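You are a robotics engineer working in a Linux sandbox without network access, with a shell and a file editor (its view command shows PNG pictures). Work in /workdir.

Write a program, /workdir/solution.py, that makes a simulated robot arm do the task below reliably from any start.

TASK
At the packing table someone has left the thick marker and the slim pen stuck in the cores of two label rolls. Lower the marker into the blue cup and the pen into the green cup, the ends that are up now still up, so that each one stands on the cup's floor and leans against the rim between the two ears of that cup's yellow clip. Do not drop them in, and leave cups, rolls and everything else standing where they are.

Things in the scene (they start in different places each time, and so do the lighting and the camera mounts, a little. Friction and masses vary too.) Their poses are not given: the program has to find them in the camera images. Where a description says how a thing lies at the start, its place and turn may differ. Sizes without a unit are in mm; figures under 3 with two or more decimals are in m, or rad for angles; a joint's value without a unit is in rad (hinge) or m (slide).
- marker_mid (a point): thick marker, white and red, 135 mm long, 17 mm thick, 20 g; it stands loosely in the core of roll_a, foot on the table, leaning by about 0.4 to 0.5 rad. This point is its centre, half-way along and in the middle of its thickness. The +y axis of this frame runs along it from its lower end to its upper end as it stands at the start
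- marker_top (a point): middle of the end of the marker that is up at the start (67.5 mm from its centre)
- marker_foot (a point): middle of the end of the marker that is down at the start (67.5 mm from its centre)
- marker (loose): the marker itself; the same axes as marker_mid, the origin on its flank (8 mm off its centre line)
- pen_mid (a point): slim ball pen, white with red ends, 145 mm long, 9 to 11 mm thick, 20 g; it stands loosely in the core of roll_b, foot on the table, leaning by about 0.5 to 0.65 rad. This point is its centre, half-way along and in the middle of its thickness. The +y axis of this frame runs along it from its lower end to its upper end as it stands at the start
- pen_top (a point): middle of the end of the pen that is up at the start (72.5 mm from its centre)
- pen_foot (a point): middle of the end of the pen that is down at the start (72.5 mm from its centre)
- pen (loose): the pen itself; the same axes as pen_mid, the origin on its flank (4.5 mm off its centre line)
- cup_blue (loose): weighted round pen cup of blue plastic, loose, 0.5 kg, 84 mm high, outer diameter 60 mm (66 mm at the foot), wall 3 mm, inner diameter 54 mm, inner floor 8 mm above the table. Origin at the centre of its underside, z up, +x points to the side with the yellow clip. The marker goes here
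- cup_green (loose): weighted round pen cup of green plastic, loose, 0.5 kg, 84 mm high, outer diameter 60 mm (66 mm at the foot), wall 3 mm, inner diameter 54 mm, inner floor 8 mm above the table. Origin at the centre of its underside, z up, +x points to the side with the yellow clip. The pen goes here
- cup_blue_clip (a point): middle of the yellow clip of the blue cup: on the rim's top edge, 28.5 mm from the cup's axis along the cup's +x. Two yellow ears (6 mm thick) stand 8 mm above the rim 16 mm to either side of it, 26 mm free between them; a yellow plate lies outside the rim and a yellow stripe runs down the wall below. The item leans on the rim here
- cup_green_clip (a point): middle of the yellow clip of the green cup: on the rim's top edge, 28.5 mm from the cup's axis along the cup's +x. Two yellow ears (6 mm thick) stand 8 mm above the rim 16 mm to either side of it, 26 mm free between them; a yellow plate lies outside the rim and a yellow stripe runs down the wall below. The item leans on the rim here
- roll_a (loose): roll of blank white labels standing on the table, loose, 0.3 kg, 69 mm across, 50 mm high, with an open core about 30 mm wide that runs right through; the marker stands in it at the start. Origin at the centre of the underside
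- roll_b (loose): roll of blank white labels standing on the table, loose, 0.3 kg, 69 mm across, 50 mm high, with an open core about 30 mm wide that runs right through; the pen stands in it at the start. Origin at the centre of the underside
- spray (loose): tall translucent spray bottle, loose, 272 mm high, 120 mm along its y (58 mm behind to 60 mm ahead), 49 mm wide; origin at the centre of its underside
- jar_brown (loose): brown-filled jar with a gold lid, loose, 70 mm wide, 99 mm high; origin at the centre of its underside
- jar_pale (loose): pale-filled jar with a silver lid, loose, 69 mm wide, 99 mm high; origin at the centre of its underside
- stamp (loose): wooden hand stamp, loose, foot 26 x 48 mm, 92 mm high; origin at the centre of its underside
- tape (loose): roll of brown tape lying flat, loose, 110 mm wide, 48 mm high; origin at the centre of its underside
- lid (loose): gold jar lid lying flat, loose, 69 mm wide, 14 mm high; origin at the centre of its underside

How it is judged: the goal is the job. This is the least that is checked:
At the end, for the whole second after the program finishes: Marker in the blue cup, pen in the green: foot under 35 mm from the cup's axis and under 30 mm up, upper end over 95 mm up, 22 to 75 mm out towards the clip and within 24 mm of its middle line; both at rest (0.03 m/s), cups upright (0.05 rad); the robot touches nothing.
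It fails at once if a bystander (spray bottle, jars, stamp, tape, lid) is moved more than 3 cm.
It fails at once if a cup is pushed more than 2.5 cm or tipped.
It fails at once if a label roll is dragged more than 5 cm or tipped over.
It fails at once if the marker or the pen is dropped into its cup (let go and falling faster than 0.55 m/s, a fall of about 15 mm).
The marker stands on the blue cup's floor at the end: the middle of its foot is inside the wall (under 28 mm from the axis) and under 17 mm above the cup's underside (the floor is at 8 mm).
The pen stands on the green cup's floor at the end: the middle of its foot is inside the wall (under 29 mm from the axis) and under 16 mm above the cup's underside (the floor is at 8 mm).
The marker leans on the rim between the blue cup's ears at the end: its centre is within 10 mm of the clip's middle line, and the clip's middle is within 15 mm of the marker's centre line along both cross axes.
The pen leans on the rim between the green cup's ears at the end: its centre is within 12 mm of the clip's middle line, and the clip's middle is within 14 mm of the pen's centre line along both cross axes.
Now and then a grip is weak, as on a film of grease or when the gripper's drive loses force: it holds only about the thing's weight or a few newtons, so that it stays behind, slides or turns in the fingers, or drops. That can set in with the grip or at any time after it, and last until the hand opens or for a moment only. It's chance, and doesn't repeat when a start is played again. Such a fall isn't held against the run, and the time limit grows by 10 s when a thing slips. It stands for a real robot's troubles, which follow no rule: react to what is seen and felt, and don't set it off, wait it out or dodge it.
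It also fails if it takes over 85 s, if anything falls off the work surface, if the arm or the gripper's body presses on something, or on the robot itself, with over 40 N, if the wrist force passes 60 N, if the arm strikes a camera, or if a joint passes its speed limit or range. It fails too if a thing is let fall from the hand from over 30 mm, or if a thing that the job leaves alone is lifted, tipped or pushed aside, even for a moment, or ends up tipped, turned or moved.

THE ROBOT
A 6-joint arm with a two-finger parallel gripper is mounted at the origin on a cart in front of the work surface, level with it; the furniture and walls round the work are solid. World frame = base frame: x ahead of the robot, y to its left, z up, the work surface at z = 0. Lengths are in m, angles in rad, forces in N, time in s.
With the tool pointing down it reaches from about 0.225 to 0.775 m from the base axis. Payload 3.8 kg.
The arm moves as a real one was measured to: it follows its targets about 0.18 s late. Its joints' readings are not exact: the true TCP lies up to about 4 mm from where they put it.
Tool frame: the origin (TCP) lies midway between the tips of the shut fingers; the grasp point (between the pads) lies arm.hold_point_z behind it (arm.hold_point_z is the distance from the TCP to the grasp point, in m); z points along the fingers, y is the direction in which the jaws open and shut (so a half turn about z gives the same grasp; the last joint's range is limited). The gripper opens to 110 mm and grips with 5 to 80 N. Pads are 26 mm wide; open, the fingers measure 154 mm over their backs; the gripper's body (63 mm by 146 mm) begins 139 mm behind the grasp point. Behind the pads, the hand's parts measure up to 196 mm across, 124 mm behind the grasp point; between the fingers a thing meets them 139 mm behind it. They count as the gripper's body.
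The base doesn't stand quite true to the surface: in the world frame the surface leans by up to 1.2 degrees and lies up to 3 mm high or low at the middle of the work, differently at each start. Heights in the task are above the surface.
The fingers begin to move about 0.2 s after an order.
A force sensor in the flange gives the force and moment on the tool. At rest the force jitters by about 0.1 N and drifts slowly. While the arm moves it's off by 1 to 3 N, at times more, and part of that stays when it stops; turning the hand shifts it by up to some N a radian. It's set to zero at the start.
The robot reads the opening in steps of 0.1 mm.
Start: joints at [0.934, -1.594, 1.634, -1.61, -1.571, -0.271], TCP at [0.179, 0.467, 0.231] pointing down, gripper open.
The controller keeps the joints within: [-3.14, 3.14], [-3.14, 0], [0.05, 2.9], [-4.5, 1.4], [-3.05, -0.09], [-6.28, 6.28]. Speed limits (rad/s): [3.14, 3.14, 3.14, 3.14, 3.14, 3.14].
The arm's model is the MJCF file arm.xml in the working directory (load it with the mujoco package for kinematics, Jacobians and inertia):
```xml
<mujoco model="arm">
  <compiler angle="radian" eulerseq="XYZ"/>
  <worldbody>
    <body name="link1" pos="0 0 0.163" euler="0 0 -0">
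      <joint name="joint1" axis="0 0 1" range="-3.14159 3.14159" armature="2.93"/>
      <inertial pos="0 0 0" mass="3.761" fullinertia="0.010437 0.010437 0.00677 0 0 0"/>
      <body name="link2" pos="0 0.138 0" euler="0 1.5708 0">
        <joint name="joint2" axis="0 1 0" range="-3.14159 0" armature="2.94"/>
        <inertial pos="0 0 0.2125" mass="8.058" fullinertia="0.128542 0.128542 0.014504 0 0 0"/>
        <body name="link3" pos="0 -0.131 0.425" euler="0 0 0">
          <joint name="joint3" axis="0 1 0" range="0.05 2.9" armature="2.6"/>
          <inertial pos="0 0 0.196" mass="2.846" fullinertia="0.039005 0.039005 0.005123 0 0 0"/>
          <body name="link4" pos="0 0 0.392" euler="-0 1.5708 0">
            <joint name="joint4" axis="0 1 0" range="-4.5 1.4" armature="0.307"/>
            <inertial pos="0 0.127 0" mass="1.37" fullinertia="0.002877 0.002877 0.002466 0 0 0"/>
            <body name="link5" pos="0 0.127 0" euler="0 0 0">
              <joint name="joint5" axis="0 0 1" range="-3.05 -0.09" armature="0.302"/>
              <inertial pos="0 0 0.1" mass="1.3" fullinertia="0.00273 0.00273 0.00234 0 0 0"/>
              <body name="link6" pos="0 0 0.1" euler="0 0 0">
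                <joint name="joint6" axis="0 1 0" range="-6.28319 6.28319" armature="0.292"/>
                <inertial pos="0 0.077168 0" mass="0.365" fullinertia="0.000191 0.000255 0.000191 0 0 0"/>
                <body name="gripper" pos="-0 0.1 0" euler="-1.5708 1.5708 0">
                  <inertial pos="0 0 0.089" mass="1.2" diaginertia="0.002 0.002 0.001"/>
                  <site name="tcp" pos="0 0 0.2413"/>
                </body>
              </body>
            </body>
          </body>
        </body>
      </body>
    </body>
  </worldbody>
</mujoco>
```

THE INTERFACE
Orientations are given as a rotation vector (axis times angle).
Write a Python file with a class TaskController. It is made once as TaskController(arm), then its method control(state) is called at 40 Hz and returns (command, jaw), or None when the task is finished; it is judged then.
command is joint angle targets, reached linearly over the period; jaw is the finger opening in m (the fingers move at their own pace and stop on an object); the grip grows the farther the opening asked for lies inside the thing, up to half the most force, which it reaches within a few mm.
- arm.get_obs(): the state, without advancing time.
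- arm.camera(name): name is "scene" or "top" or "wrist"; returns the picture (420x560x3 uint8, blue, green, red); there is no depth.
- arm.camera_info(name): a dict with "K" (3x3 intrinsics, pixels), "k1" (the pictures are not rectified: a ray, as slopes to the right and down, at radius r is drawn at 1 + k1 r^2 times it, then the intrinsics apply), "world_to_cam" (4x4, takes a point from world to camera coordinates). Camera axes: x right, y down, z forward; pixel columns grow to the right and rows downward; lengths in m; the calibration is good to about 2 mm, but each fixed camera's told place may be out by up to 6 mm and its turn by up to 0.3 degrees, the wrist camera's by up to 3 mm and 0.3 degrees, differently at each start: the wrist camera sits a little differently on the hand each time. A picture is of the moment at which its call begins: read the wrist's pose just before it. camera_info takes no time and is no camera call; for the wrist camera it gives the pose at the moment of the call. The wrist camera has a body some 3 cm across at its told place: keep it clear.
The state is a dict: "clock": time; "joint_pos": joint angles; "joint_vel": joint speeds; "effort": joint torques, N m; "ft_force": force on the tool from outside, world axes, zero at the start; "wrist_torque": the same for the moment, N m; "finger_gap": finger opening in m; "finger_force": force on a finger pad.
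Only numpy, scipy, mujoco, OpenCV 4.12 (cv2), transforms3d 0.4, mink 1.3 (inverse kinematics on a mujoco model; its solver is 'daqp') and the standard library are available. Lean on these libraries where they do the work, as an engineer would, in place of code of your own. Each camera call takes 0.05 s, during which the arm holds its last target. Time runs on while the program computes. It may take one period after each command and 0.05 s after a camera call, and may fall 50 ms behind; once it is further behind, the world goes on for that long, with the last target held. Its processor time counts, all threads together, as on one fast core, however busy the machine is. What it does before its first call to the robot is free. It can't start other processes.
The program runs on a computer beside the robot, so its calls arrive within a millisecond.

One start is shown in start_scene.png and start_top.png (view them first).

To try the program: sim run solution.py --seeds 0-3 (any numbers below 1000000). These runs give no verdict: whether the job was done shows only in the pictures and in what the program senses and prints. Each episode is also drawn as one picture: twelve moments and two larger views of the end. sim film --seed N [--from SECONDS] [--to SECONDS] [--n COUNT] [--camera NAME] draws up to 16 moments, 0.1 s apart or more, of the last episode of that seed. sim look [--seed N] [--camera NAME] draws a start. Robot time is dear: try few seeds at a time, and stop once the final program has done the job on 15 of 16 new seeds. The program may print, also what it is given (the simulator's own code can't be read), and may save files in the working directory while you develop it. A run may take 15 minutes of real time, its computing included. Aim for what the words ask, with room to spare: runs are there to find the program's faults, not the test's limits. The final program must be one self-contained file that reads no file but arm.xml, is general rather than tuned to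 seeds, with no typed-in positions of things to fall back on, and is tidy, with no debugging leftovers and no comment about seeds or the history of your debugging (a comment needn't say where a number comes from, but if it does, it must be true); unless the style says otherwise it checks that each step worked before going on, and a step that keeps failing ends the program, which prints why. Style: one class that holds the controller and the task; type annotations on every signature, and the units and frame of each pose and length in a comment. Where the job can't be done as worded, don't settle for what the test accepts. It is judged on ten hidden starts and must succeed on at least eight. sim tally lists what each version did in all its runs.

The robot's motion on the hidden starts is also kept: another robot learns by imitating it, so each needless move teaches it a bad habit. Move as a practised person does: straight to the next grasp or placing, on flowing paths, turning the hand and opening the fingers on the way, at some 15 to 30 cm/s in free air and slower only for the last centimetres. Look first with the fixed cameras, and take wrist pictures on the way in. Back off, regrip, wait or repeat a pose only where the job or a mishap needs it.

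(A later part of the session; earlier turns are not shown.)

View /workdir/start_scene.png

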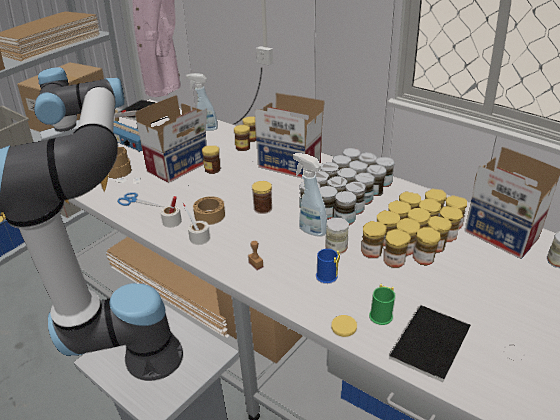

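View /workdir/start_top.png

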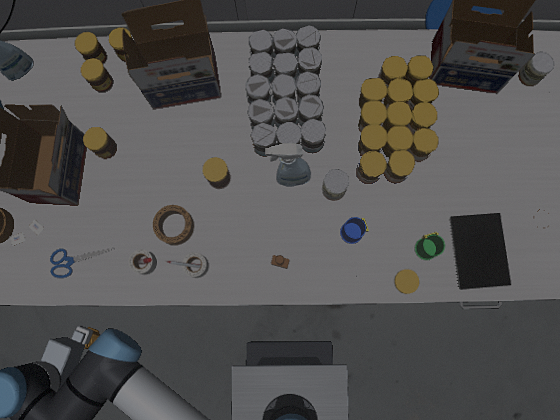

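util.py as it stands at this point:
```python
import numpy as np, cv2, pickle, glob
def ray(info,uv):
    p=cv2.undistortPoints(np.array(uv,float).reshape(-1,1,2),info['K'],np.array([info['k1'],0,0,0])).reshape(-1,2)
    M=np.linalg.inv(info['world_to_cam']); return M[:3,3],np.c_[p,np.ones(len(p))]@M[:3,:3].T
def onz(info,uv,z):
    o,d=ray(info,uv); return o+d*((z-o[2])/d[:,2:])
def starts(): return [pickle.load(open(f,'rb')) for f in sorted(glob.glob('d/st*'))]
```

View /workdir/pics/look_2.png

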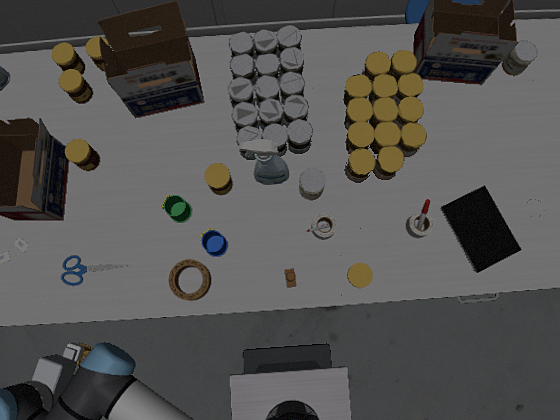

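```bash
cd /workdir; cat > probe2.py <<'E'
import numpy as np, cv2, pickle, mujoco
from scipy.spatial.transform import Rotation as Ro
m=mujoco.MjModel.from_xml_path('arm.xml');D=mujoco.MjData(m)
def fk(q):
    D.qpos[:]=q;mujoco.mj_kinematics(m,D);mujoco.mj_comPos(m,D);return D.site_xpos[0].copy(),D.site_xmat[0].reshape(3,3).copy()
def ik(p,R,q):
    q=q.copy()
    for _ in range(10):
        a,B=fk(q);e=np.r_[p-a,Ro.from_matrix(R@B.T).as_rotvec()]
        J=np.zeros((6,6));mujoco.mj_jacSite(m,D,J[:3],J[3:],0);q+=np.linalg.solve(J,e)
    return q
def Rz(a): return np.array([[np.cos(a),np.sin(a),0],[np.sin(a),-np.cos(a),0],[0,0,-1]])
class TaskController:
    def __init__(s,arm): s.arm=arm;s.g=s.run();s.log=[];s.pics=[]
    def control(s,st):
        s.st=st
        c=next(s.g,None)
        if c: s.log.append((st,c))
        else: pickle.dump((s.log,s.pics),open('d/probe2.pk','wb'))
        return c
    def snap(s,tag,n='wrist'):
        o=s.arm.get_obs();s.pics.append((tag,o,s.arm.camera_info(n),s.arm.camera(n)))
    def go(s,p,yaw,T,jaw,tag,mv=False):
        p=np.array(p);n=int(T*40)
        for i in range(1,n+1):
            u=i/n;u=u**3*(10-15*u+6*u*u)
            s.q=ik(s.p+(p-s.p)*u,Rz(s.yaw+(yaw-s.yaw)*u),s.q)
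            yield s.q,jaw
            if mv and i%8==0: s.snap(tag+'_mv')
        s.p,s.yaw=p,yaw
        for i in range(20): yield s.q,jaw
        s.snap(tag)
    def run(s):
        s.q=np.array(s.st['joint_pos']);s.p,R=fk(s.q);s.yaw=np.arctan2(R[1,0],R[0,0])
        s.snap('top','top');s.snap('scene','scene')
        yield from s.go([.59,.29,.2],-2.2,2.5,.06,'green',1)
        yield from s.go([.59,.29,.12],-3.5,1.5,.06,'green2')
        yield from s.go([.49,.18,.13],-3.5,1.5,.0,'blue')
        yield from s.go([.48,-.06,.19],-3.5,1.5,.04,'pen0')
        yield from s.go([.507,-.075,.16],-4.35,1.5,.04,'pen1',1)
        yield from s.go([.507,-.075,.145],-3,1.5,.04,'pen2')
        yield from s.go([.46,-.09,.145],-1.5,1.5,.04,'pen3')
        yield from s.go([.52,-.36,.19],-1.5,2,.04,'m0',1)
        yield from s.go([.555,-.392,.15],-.17,1.5,.04,'m1')
        yield from s.go([.53,-.392,.15],-2.5,2,.11,'m2')
E
sim run probe2.py --seeds 4-4; python - <<'E'
from util import *
log,P=pickle.load(open('d/probe2.pk','rb'))
A=[p[3] for p in P if p[0] not in('top','scene') and 'mv' not in p[0]]
A+= [p[3] for p in P if p[0]=='m0_mv'][5:7]
cv2.imwrite('pics/A.png',np.vstack([np.hstack(A[i:i+3]) for i in range(0,12,3)]))
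E
```

View /workdir/pics/A.png

```text
seed 4: ran (25.65 s, 0.3 s of it while the program computed)
  peaks (forces smoothed over 0.04 s; joint_speed as a share of its limit): {'wrist_N': 1.69, 'joint_speed': 0.67}
seed 4 drawn, picture: /workdir/pics/film_14_4.png
1 run
```

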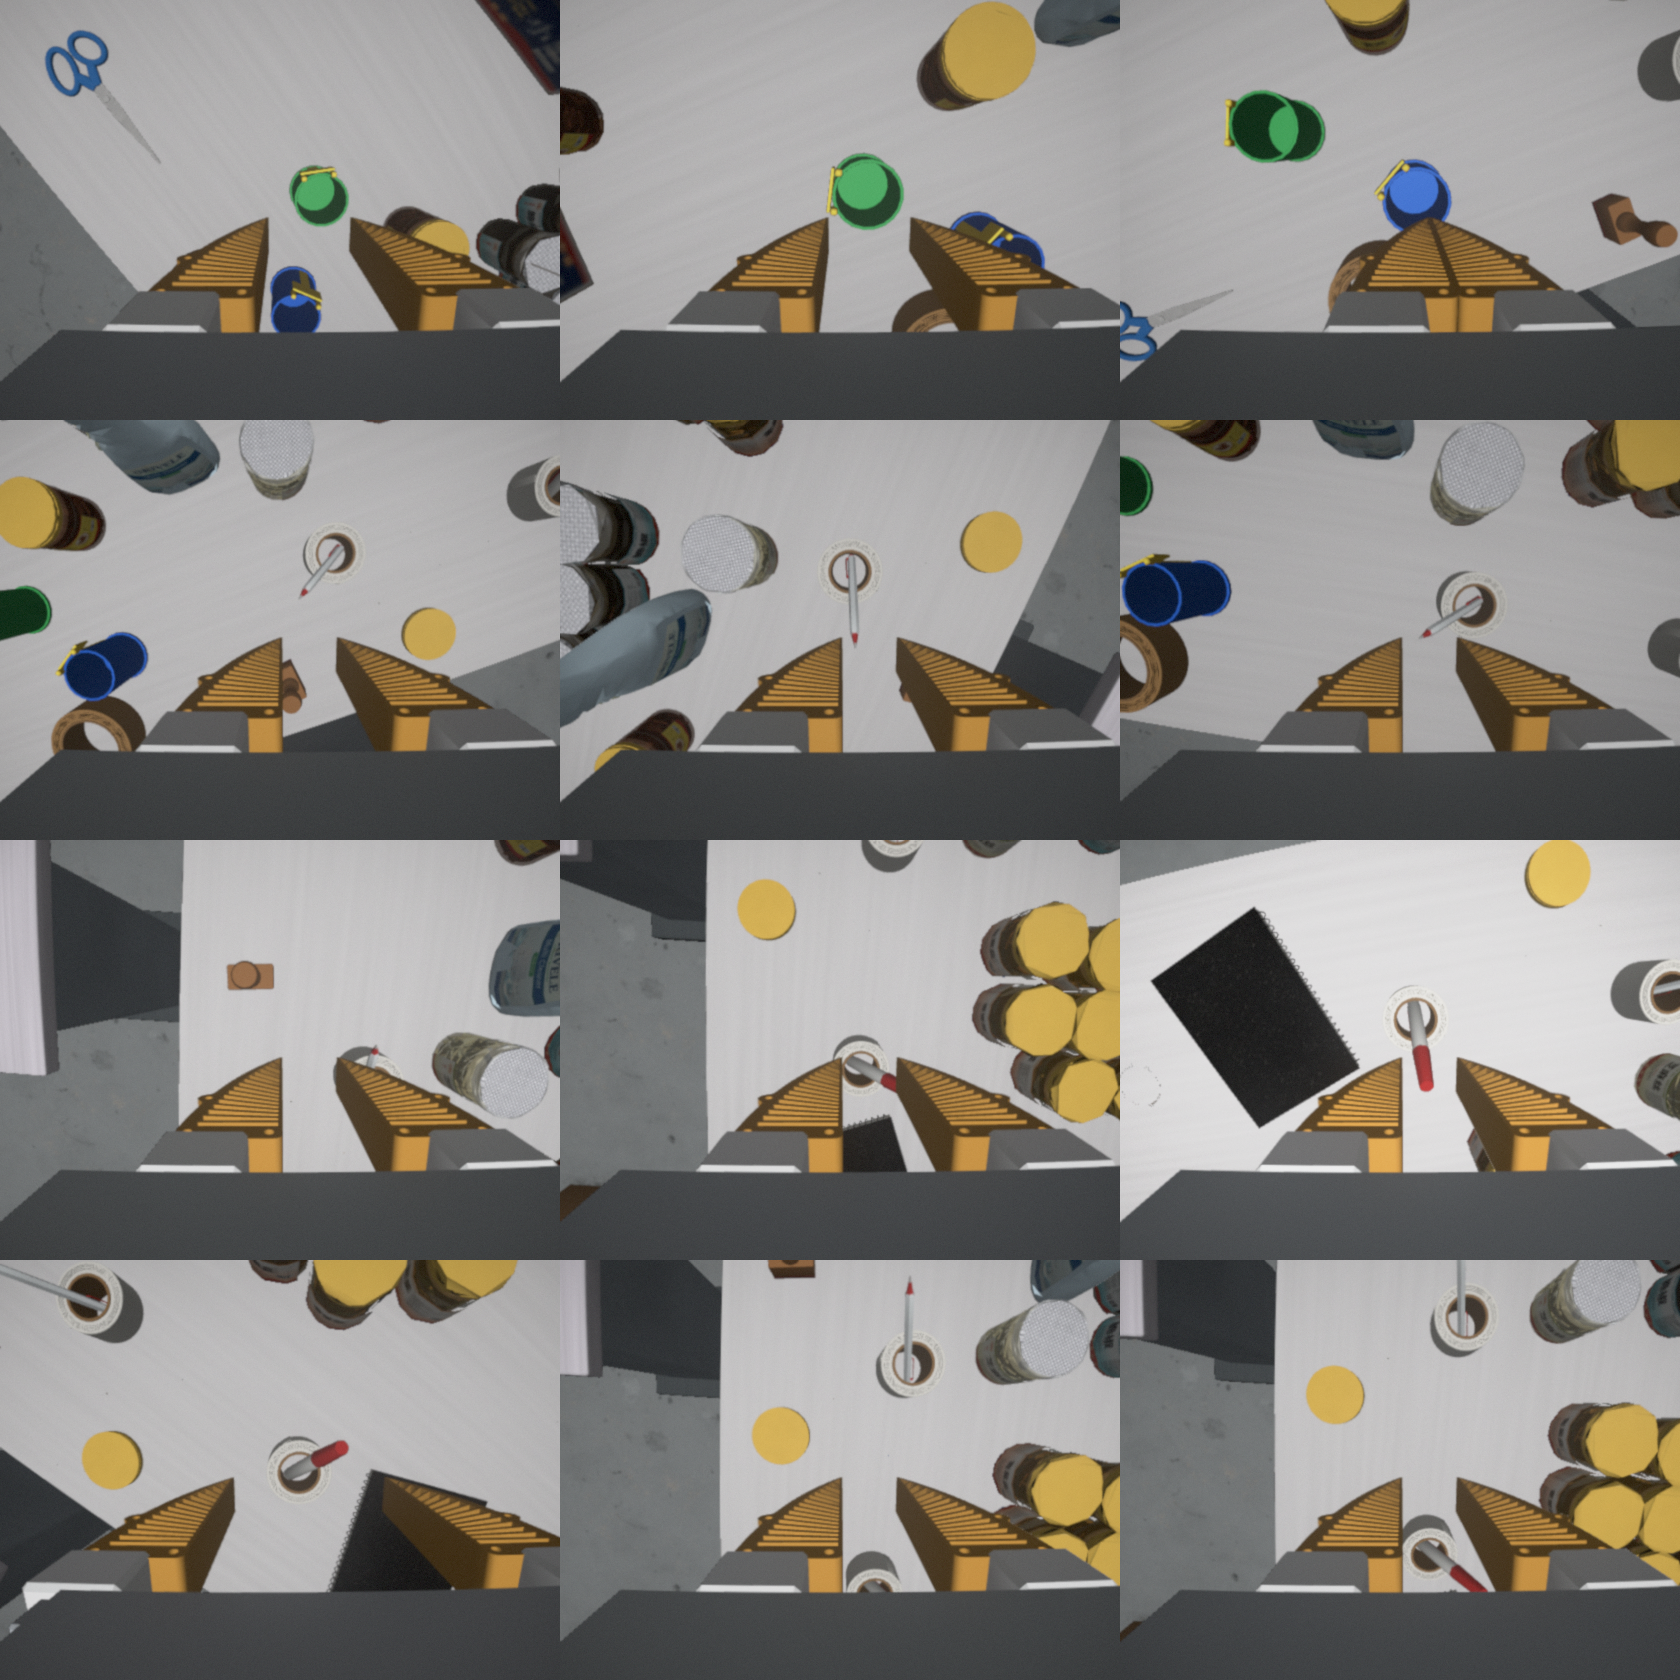

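```bash
cd /workdir; python - <<'E'
from util import *
log,P=pickle.load(open('d/probe2.pk','rb'))
g={p[0]:p for p in P}
mv=[p for p in P if p[0]=='m0_mv']
def c(im,x,y,s=70): return cv2.resize(im[max(0,y-s):max(0,y-s)+2*s,x-s:x+s],None,fx=280/s,fy=280/s,interpolation=cv2.INTER_CUBIC)
A=[c(g['pen1'][3],292,175),c(mv[5][3],350,70),c(g['pen2'][3],335,190),c(g['m1'][3],298,200),c(g['m2'][3],310,205),c(g['green2'][3],300,190),c(g['blue'][3],305,210),c(g['top'][3]*2,320,225,20),c(g['top'][3]*2,420,217,20)]
cv2.imwrite('pics/A.png',np.vstack([np.hstack(A[i:i+3]) for i in range(0,9,3)]))
t=np.array([l[0]['clock'] for l in log]);q=np.array([l[0]['joint_pos'] for l in log]);u=np.array([l[1][0] for l in log])
for j in range(6):
    e=[np.std(np.interp(t-d,t+.025,u[:,j])-q[:,j]) for d in np.arange(.05,.3,.005)]
    print(j,.05+.005*np.argmin(e),min(e), np.abs(q[-1,j]-u[-1,j]))
F=np.array([l[0]['ft_force'] for l in log]);G=np.array([l[0]['finger_gap'] for l in log])
np.set_printoptions(precision=4,suppress=True,linewidth=150)
print(np.c_[t,F,G,q[:,5],u[:,5]][:260:4])
print(np.c_[t,G,[l[1][1] for l in log]][:30])
E
```

View /workdir/pics/A.png

View /workdir/pics/film_14_4.png

```text
0 0.175 0.0022193129517228257 1.112398574365514e-06
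1 0.175 0.00168812174180723 3.969934610603687e-06
2 0.175 0.002070059472070605 1.3347575516853283e-05
3 0.16999999999999998 0.000893704292198912 7.29005878152833e-06
4 0.25 3.913526633229857e-05 3.3515562505304075e-06
5 0.16999999999999998 0.00837843102219603 0.00015056080594022525
[[ 0.      0.      0.      0.      0.1106 -0.2713 -0.2713]
 [ 0.2     0.189   0.0124 -0.318   0.1106 -0.2713 -0.272 ]
 [ 0.3     0.15   -0.3899  0.0917  0.1106 -0.2716 -0.2754]
 [ 0.45   -0.1581  0.7055  0.3439  0.069  -0.2737 -0.2828]
 [ 0.55   -0.9061  0.5311 -0.4399  0.0611 -0.2776 -0.2952]
 [ 0.7    -1.1555  0.6802 -0.1904  0.06   -0.2883 -0.3131]
 [ 0.8    -0.3169  0.4126  1.0695  0.06   -0.2998 -0.3366]
 [ 0.95   -0.6289  0.5704 -0.6828  0.06   -0.323  -0.365 ]
 [ 1.05   -0.7597  1.8365  0.6588  0.06   -0.343  -0.3974]
 [ 1.2    -1.3138  0.5959 -0.6649  0.06   -0.378  -0.4325]
 [ 1.3    -1.1398  1.5719  0.5494  0.06   -0.4044 -0.4688]
 [ 1.45    0.1782  0.98   -0.6613  0.06   -0.4464 -0.5047]
 [ 1.55   -1.3808  0.5346 -0.5238  0.06   -0.4751 -0.5387]
 [ 1.7    -1.5122  0.6786 -0.5536  0.06   -0.5171 -0.5697]
 [ 1.8    -0.6419  0.5484  0.0474  0.06   -0.5434 -0.5969]
 [ 1.95   -1.5262  1.1462  1.0757  0.06   -0.5791 -0.62  ]
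 [ 2.05   -1.1549  1.8889  0.8458  0.06   -0.5998 -0.6391]
 [ 2.2    -0.9336  1.5494  0.2792  0.06   -0.6263 -0.6543]
 [ 2.3    -0.9601  1.5715 -0.3481  0.06   -0.6407 -0.6661]
 [ 2.45   -0.6534  0.9478  0.6059  0.06   -0.658  -0.6749]
 [ 2.55   -1.0081  0.8834 -0.1492  0.06   -0.6668 -0.6813]
 [ 2.7    -0.4752  0.9006 -0.4697  0.06   -0.6767 -0.6856]
 [ 2.8    -0.9939  0.9658  0.2453  0.06   -0.6814 -0.6882]
 [ 2.95   -0.5745  2.0411 -0.0115  0.06   -0.6862 -0.6895]
 [ 3.05   -0.802   1.3694 -0.6953  0.06   -0.688  -0.69  ]
 [ 3.2    -0.4004  1.3356 -0.1334  0.06   -0.6895 -0.69  ]
 [ 3.3    -0.4357  1.5092  0.6309  0.06   -0.6898 -0.69  ]
 [ 3.4    -0.3253  1.4632 -0.0067  0.06   -0.6899 -0.69  ]
 [ 3.5    -0.2127  1.446   0.1148  0.06   -0.69   -0.69  ]
 [ 3.6    -0.0297  1.3068  0.0692  0.06   -0.69   -0.69  ]
 [ 3.7    -0.3072  1.5651  0.2503  0.06   -0.69   -0.69  ]
 [ 3.85   -0.3598  1.5664  0.1426  0.06   -0.6899 -0.6834]
 [ 3.95   -0.7521  1.566   0.1239  0.06   -0.6875 -0.6554]
 [ 4.05   -0.6188  1.3064 -0.1355  0.06   -0.6741 -0.597 ]
 [ 4.15   -1.232   0.8849  0.3716  0.06   -0.6396 -0.5058]
 [ 4.25   -0.6632  1.6146 -0.0897  0.06   -0.577  -0.3843]
 [ 4.35   -1.0283  2.1772 -0.0968  0.06   -0.4842 -0.2394]
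 [ 4.45   -1.004   2.1675  0.4959  0.06   -0.3639 -0.0806]
 [ 4.55   -0.6037  4.3489 -0.5228  0.06   -0.2223  0.081 ]
 [ 4.65    0.6518  4.2841  0.2386  0.06   -0.0685  0.2342]
 [ 4.75    0.704   4.1551  0.8944  0.06    0.0872  0.3684]
 [ 4.85    0.9495  6.0267  1.5598  0.06    0.2339  0.4754]
 [ 4.95   -0.069   6.5355  0.1838  0.06    0.3621  0.5503]
 [ 5.05    1.1915  7.1335 -0.5901  0.06    0.4643  0.5928]
 [ 5.15    1.065   7.8622  0.1715  0.06    0.5363  0.6085]
 [ 5.25    1.593   6.7808 -0.1151  0.06    0.5789  0.61  ]
 [ 5.35    1.2369  6.5931  0.1751  0.06    0.5986  0.61  ]
 [ 5.45    1.1812  7.2203 -0.1621  0.06    0.6061  0.61  ]
 [ 5.55    1.3876  6.8968  0.5628  0.06    0.6087  0.61  ]
 [ 5.65    1.8422  7.0155  0.1227  0.06    0.6095  0.61  ]
 [ 5.75    1.4461  7.0295  0.1462  0.06    0.6098  0.61  ]
 [ 5.9     1.6181  6.8383  0.5785  0.06    0.6099  0.6093]
 [ 6.      1.7861  7.1109  0.103   0.06    0.6097  0.6066]
 [ 6.1     1.7701  7.7865 -0.0199  0.034   0.6084  0.6008]
 [ 6.2     2.3941  8.1109  0.3239  0.0052  0.605   0.5915]
 [ 6.3     1.6355  7.3808  0.1259  0.0007  0.5987  0.5786]
 [ 6.4     2.597   7.1646  0.2314  0.0004  0.5891  0.5626]
 [ 6.5     1.7899  8.1811 -0.5139  0.0004  0.5762  0.5442]
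 [ 6.6     2.0042  7.8578 -0.1291  0.0004  0.5603  0.5244]
 [ 6.7     1.9787  6.7399 -0.4221  0.0004  0.5423  0.5045]
 [ 6.8     1.0952  8.1159 -0.6538  0.0004  0.523   0.4862]
 [ 6.9     2.2989  7.599   0.1288  0.0004  0.504   0.4709]
 [ 7.      1.8176  6.5997  0.0043  0.0004  0.4866  0.4599]
 [ 7.1     0.9948  6.4406 -0.0786  0.0004  0.4722  0.4535]
 [ 7.2     1.2398  6.589  -0.0326  0.0004  0.4617  0.4511]]
[[0.     0.1106 0.06  ]
 [0.125  0.1106 0.06  ]
 [0.15   0.1106 0.06  ]
 [0.175  0.1106 0.06  ]
 [0.2    0.1106 0.06  ]
 [0.225  0.1106 0.06  ]
 [0.25   0.1106 0.06  ]
 [0.275  0.1106 0.06  ]
 [0.3    0.1106 0.06  ]
 [0.375  0.0934 0.06  ]
 [0.4    0.0845 0.06  ]
 [0.425  0.0752 0.06  ]
 [0.45   0.069  0.06  ]
 [0.475  0.0653 0.06  ]
 [0.5    0.0632 0.06  ]
 [0.525  0.0619 0.06  ]
 [0.55   0.0611 0.06  ]
 [0.625  0.0603 0.06  ]
 [0.65   0.0601 0.06  ]
 [0.675  0.0601 0.06  ]
 [0.7    0.06   0.06  ]
 [0.725  0.06   0.06  ]
 [0.75   0.06   0.06  ]
 [0.775  0.06   0.06  ]
 [0.8    0.06   0.06  ]
 [0.875  0.06   0.06  ]
 [0.9    0.06   0.06  ]
 [0.925  0.06   0.06  ]
 [0.95   0.06   0.06  ]
 [0.975  0.06   0.06  ]]
```

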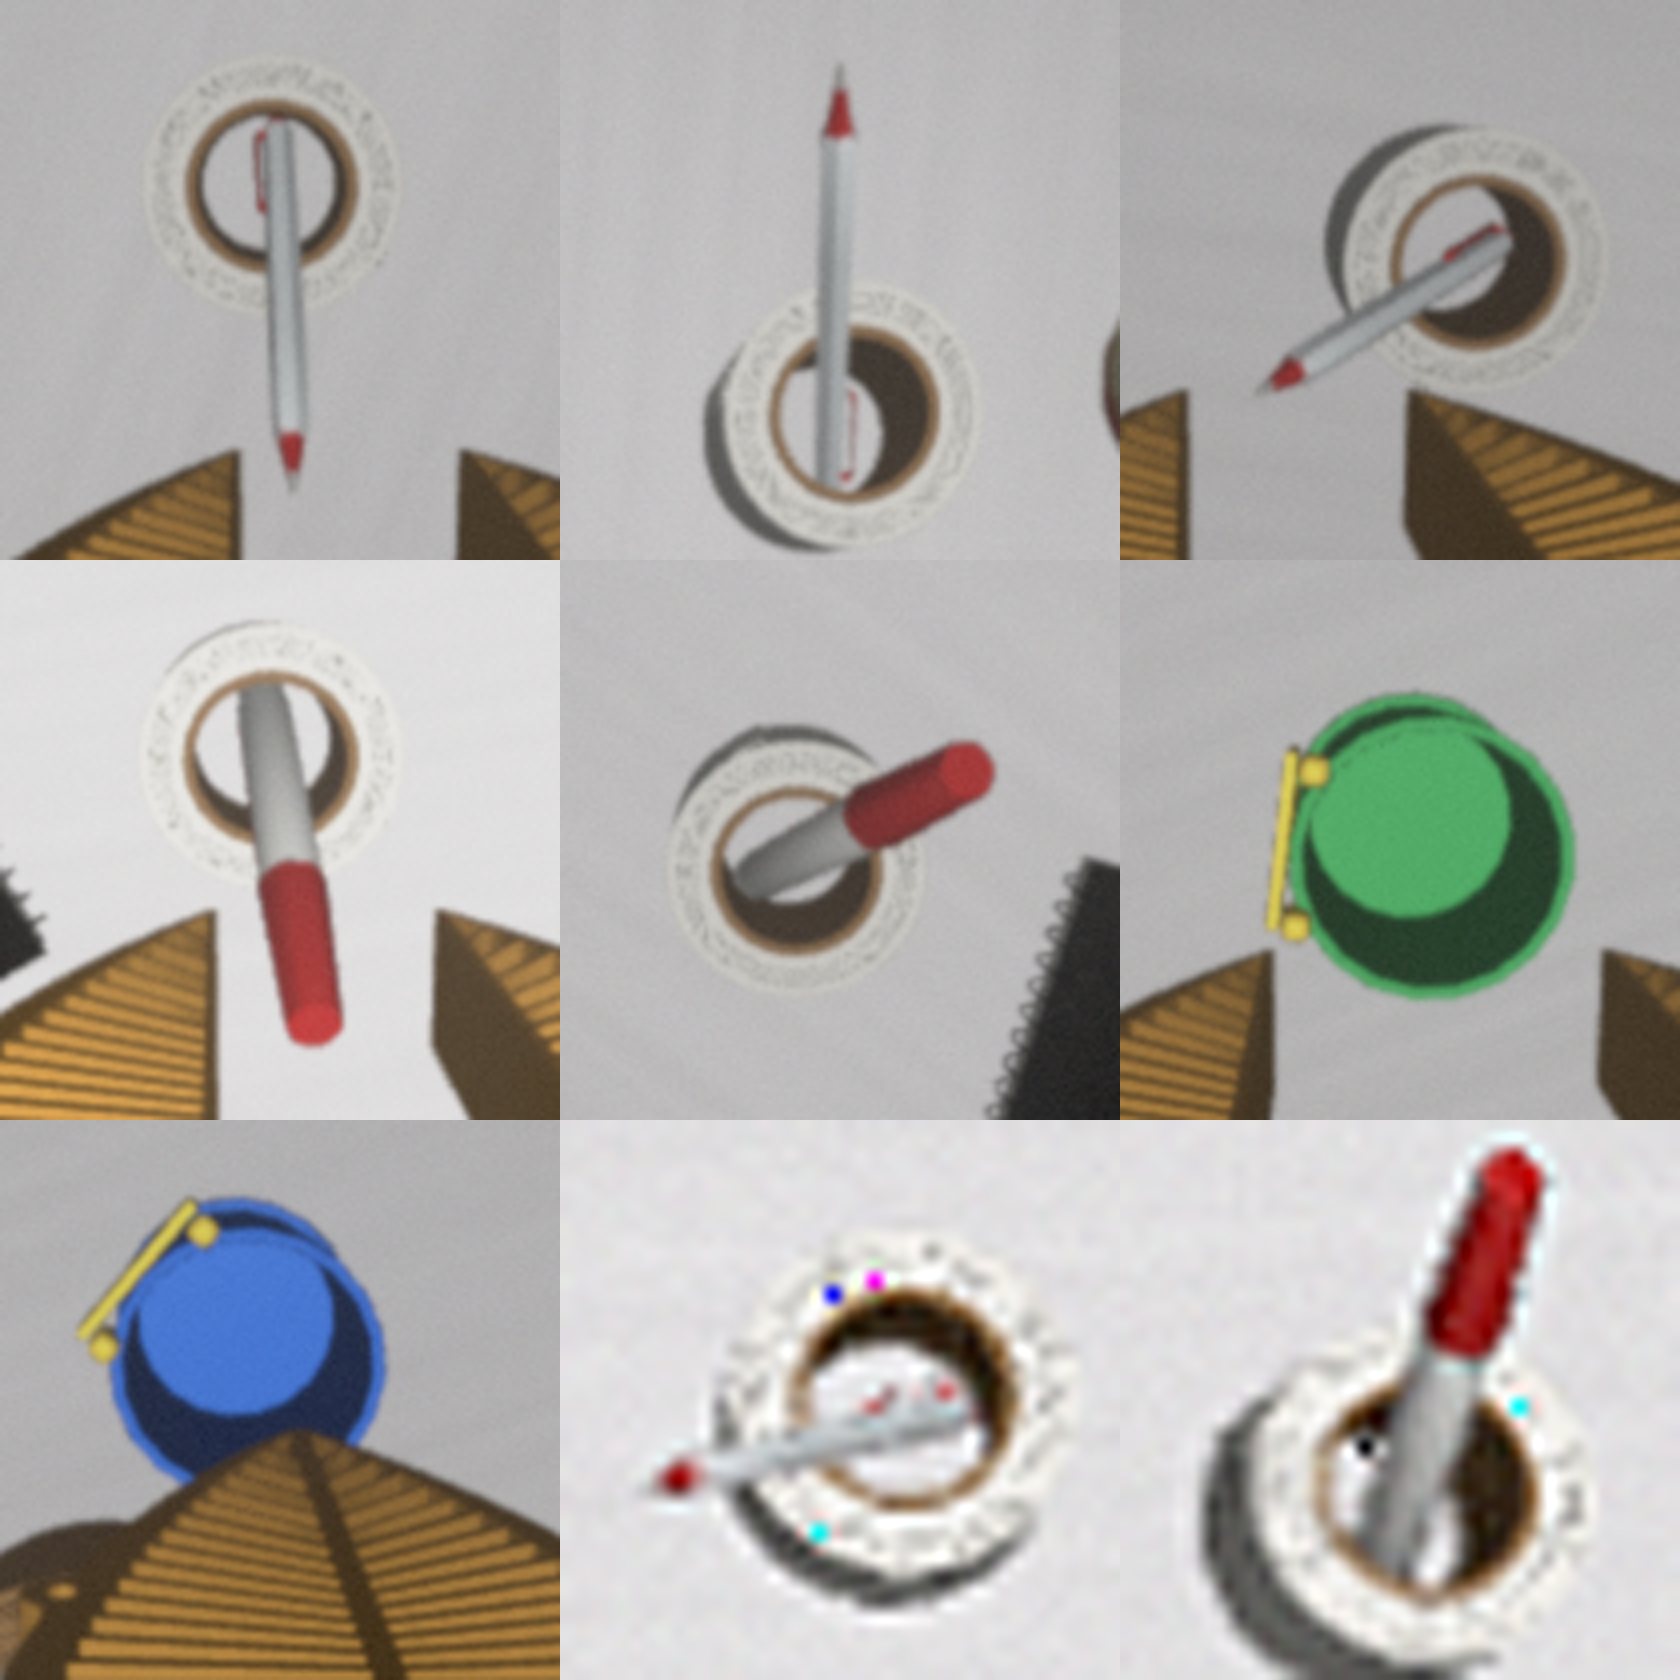

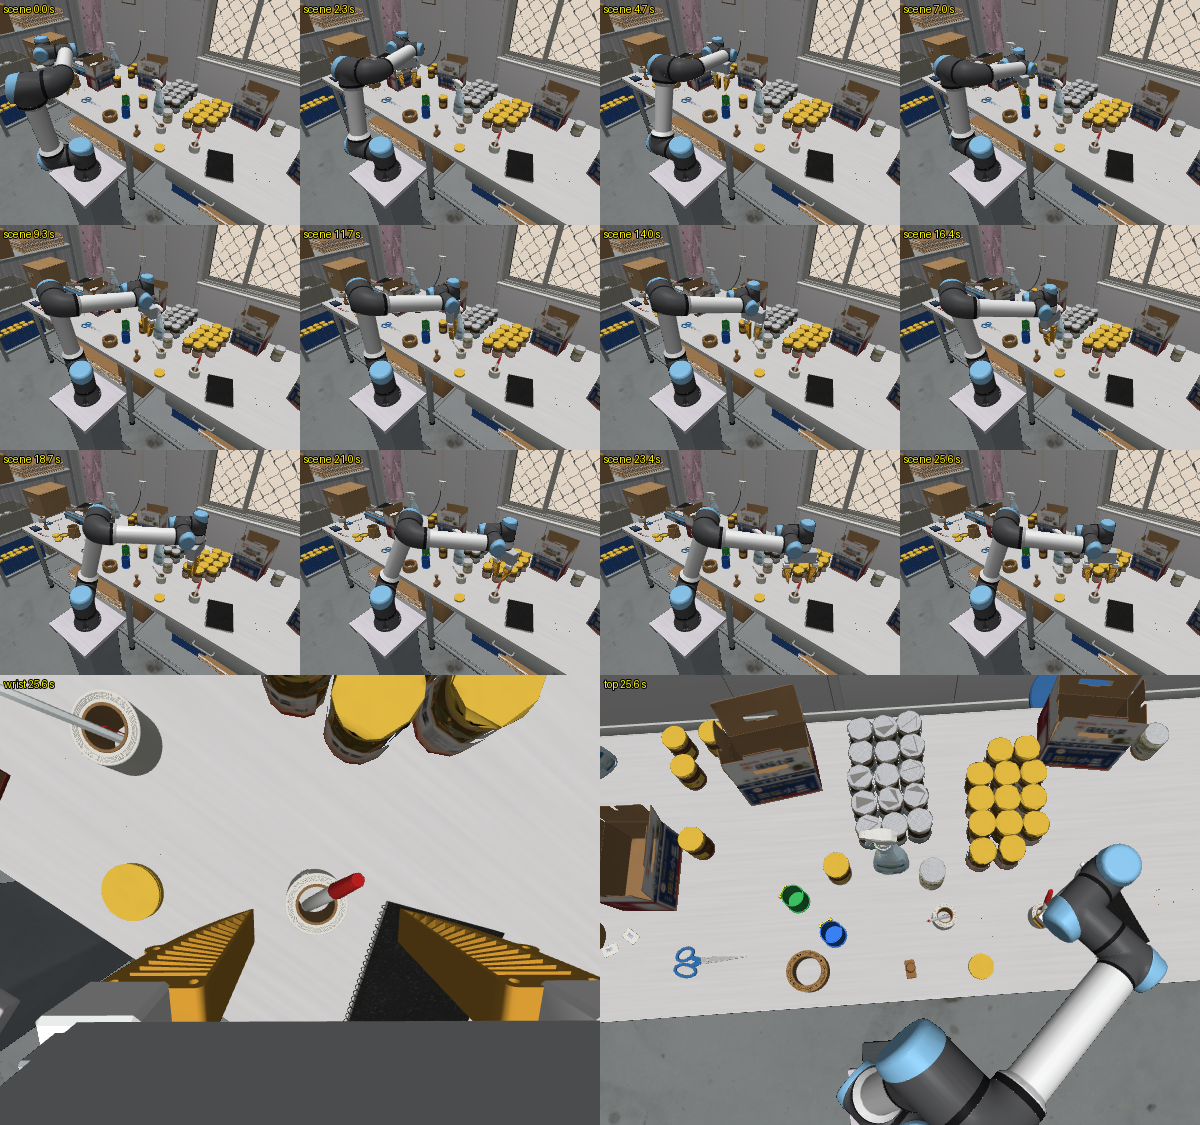

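```bash
cd /workdir; cat >> util.py <<'E'
import mujoco
_m=mujoco.MjModel.from_xml_path('arm.xml');_D=mujoco.MjData(_m)
def fk(q):
    _D.qpos[:]=q;mujoco.mj_kinematics(_m,_D);T=np.eye(4);T[:3,:3]=_D.site_xmat[0].reshape(3,3);T[:3,3]=_D.site_xpos[0];return T
def tri(obs):
    A=np.zeros((3,3));b=np.zeros(3);R=[]
    for i,uv in obs:
        o,d=ray(i,[uv]);d=d[0]/np.linalg.norm(d[0]);Q=np.eye(3)-np.outer(d,d);A+=Q;b+=Q@o;R.append((Q,o))
    x=np.linalg.solve(A,b);return x,[round(np.linalg.norm(Q@(x-o))*1e3,1) for Q,o in R]
np.set_printoptions(precision=4,suppress=True,linewidth=160)
E
python - <<'E'
from util import *
log,P=pickle.load(open('d/probe2.pk','rb'))
g={p[0]:p for p in P}
mv=[p for p in P if p[0]=='m0_mv'];g['mv']=mv[5]
print(np.array([np.linalg.inv(p[2]['world_to_cam']@fk(p[1]['joint_pos']))[:3,3] for p in P[2::5]]))
def z(n,x,y,cx,cy,X,Y): return g[n][2],(cx-70+(x-X*560+.5)/4-.5,max(cy-70,0)+(y-Y*560+.5)/4-.5)
a=lambda x,y:z('pen1',x,y,292,175,0,0);b=lambda x,y:z('mv',x,y,350,70,1,0);c=lambda x,y:z('pen2',x,y,335,190,2,0)
nib=tri([a(293,490),b(840,63),c(1258,394)]);base=tri([a(290,437),b(839,133),c(1293,371)]);roll=tri([a(272,185),b(854,414),c(1479,262)]);ft=tri([a(279,120),c(1505,240)])
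print(nib,base,roll,ft,np.linalg.norm(nib[0]-base[0]),np.linalg.norm(nib[0]-ft[0]))
a=lambda x,y:z('m1',x,y,298,200,0,1);b=lambda x,y:z('m2',x,y,310,205,1,1)
t=tri([a(315,1021),b(966,770)]);cb=tri([a(291,885),b(873,820)]);print(t,cb,np.linalg.norm(t[0]-cb[0]),tri([a(272,757),b(796,871)]))
S=starts()
A=[np.hstack([cv2.resize(d['wrist'][1][200:270,x:x+70],None,fx=4,fy=4,interpolation=cv2.INTER_CUBIC) for x in(180,360)]) for d in S]
cv2.imwrite('pics/A.png',np.vstack([np.hstack(A[i:i+3]) for i in range(0,12,3)]))
t=np.array([l[0]['clock'] for l in log]);v=np.array([l[0]['joint_vel'] for l in log]);print(v[30:70,0])
E
```

View /workdir/pics/A.png

```text
[[-0.0647  0.0212 -0.2212]
 [-0.0647  0.0212 -0.2211]
 [-0.0647  0.0212 -0.2211]
 [-0.0647  0.0212 -0.2211]
 [-0.0647  0.0212 -0.2212]
 [-0.0647  0.0212 -0.2211]
 [-0.0647  0.0212 -0.2211]
 [-0.0647  0.0212 -0.2212]]
(array([ 0.5133, -0.0672,  0.1208]), [np.float64(1.3), np.float64(0.9), np.float64(1.2)]) (array([ 0.5164, -0.0752,  0.107 ]), [np.float64(1.4), np.float64(1.5), np.float64(1.7)]) (array([ 0.5385, -0.1244,  0.0472]), [np.float64(1.0), np.float64(0.8), np.float64(1.1)]) (array([ 0.5418, -0.1411,  0.0056]), [np.float64(1.1), np.float64(1.1)]) 0.01630867085604413 0.13988225438908
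(array([ 0.5708, -0.3949,  0.1245]), [np.float64(0.9), np.float64(0.9)]) (array([ 0.5495, -0.3941,  0.0883]), [np.float64(1.5), np.float64(1.5)]) 0.04195936956606186 (array([ 0.5242, -0.3932,  0.0526]), [np.float64(1.0), np.float64(1.0)])
[-0.2819 -0.3102 -0.3392 -0.3459 -0.3082 -0.305  -0.3233 -0.3491 -0.3819 -0.408  -0.4335 -0.4255 -0.3758 -0.3664 -0.3794 -0.3995 -0.4291 -0.4523 -0.4738
 -0.4474 -0.3897 -0.3724 -0.3789 -0.3978 -0.4171 -0.4318 -0.4443 -0.4067 -0.3542 -0.333  -0.3354 -0.3458 -0.3556 -0.3648 -0.3703 -0.3297 -0.2846 -0.2668
 -0.263  -0.2681]
```

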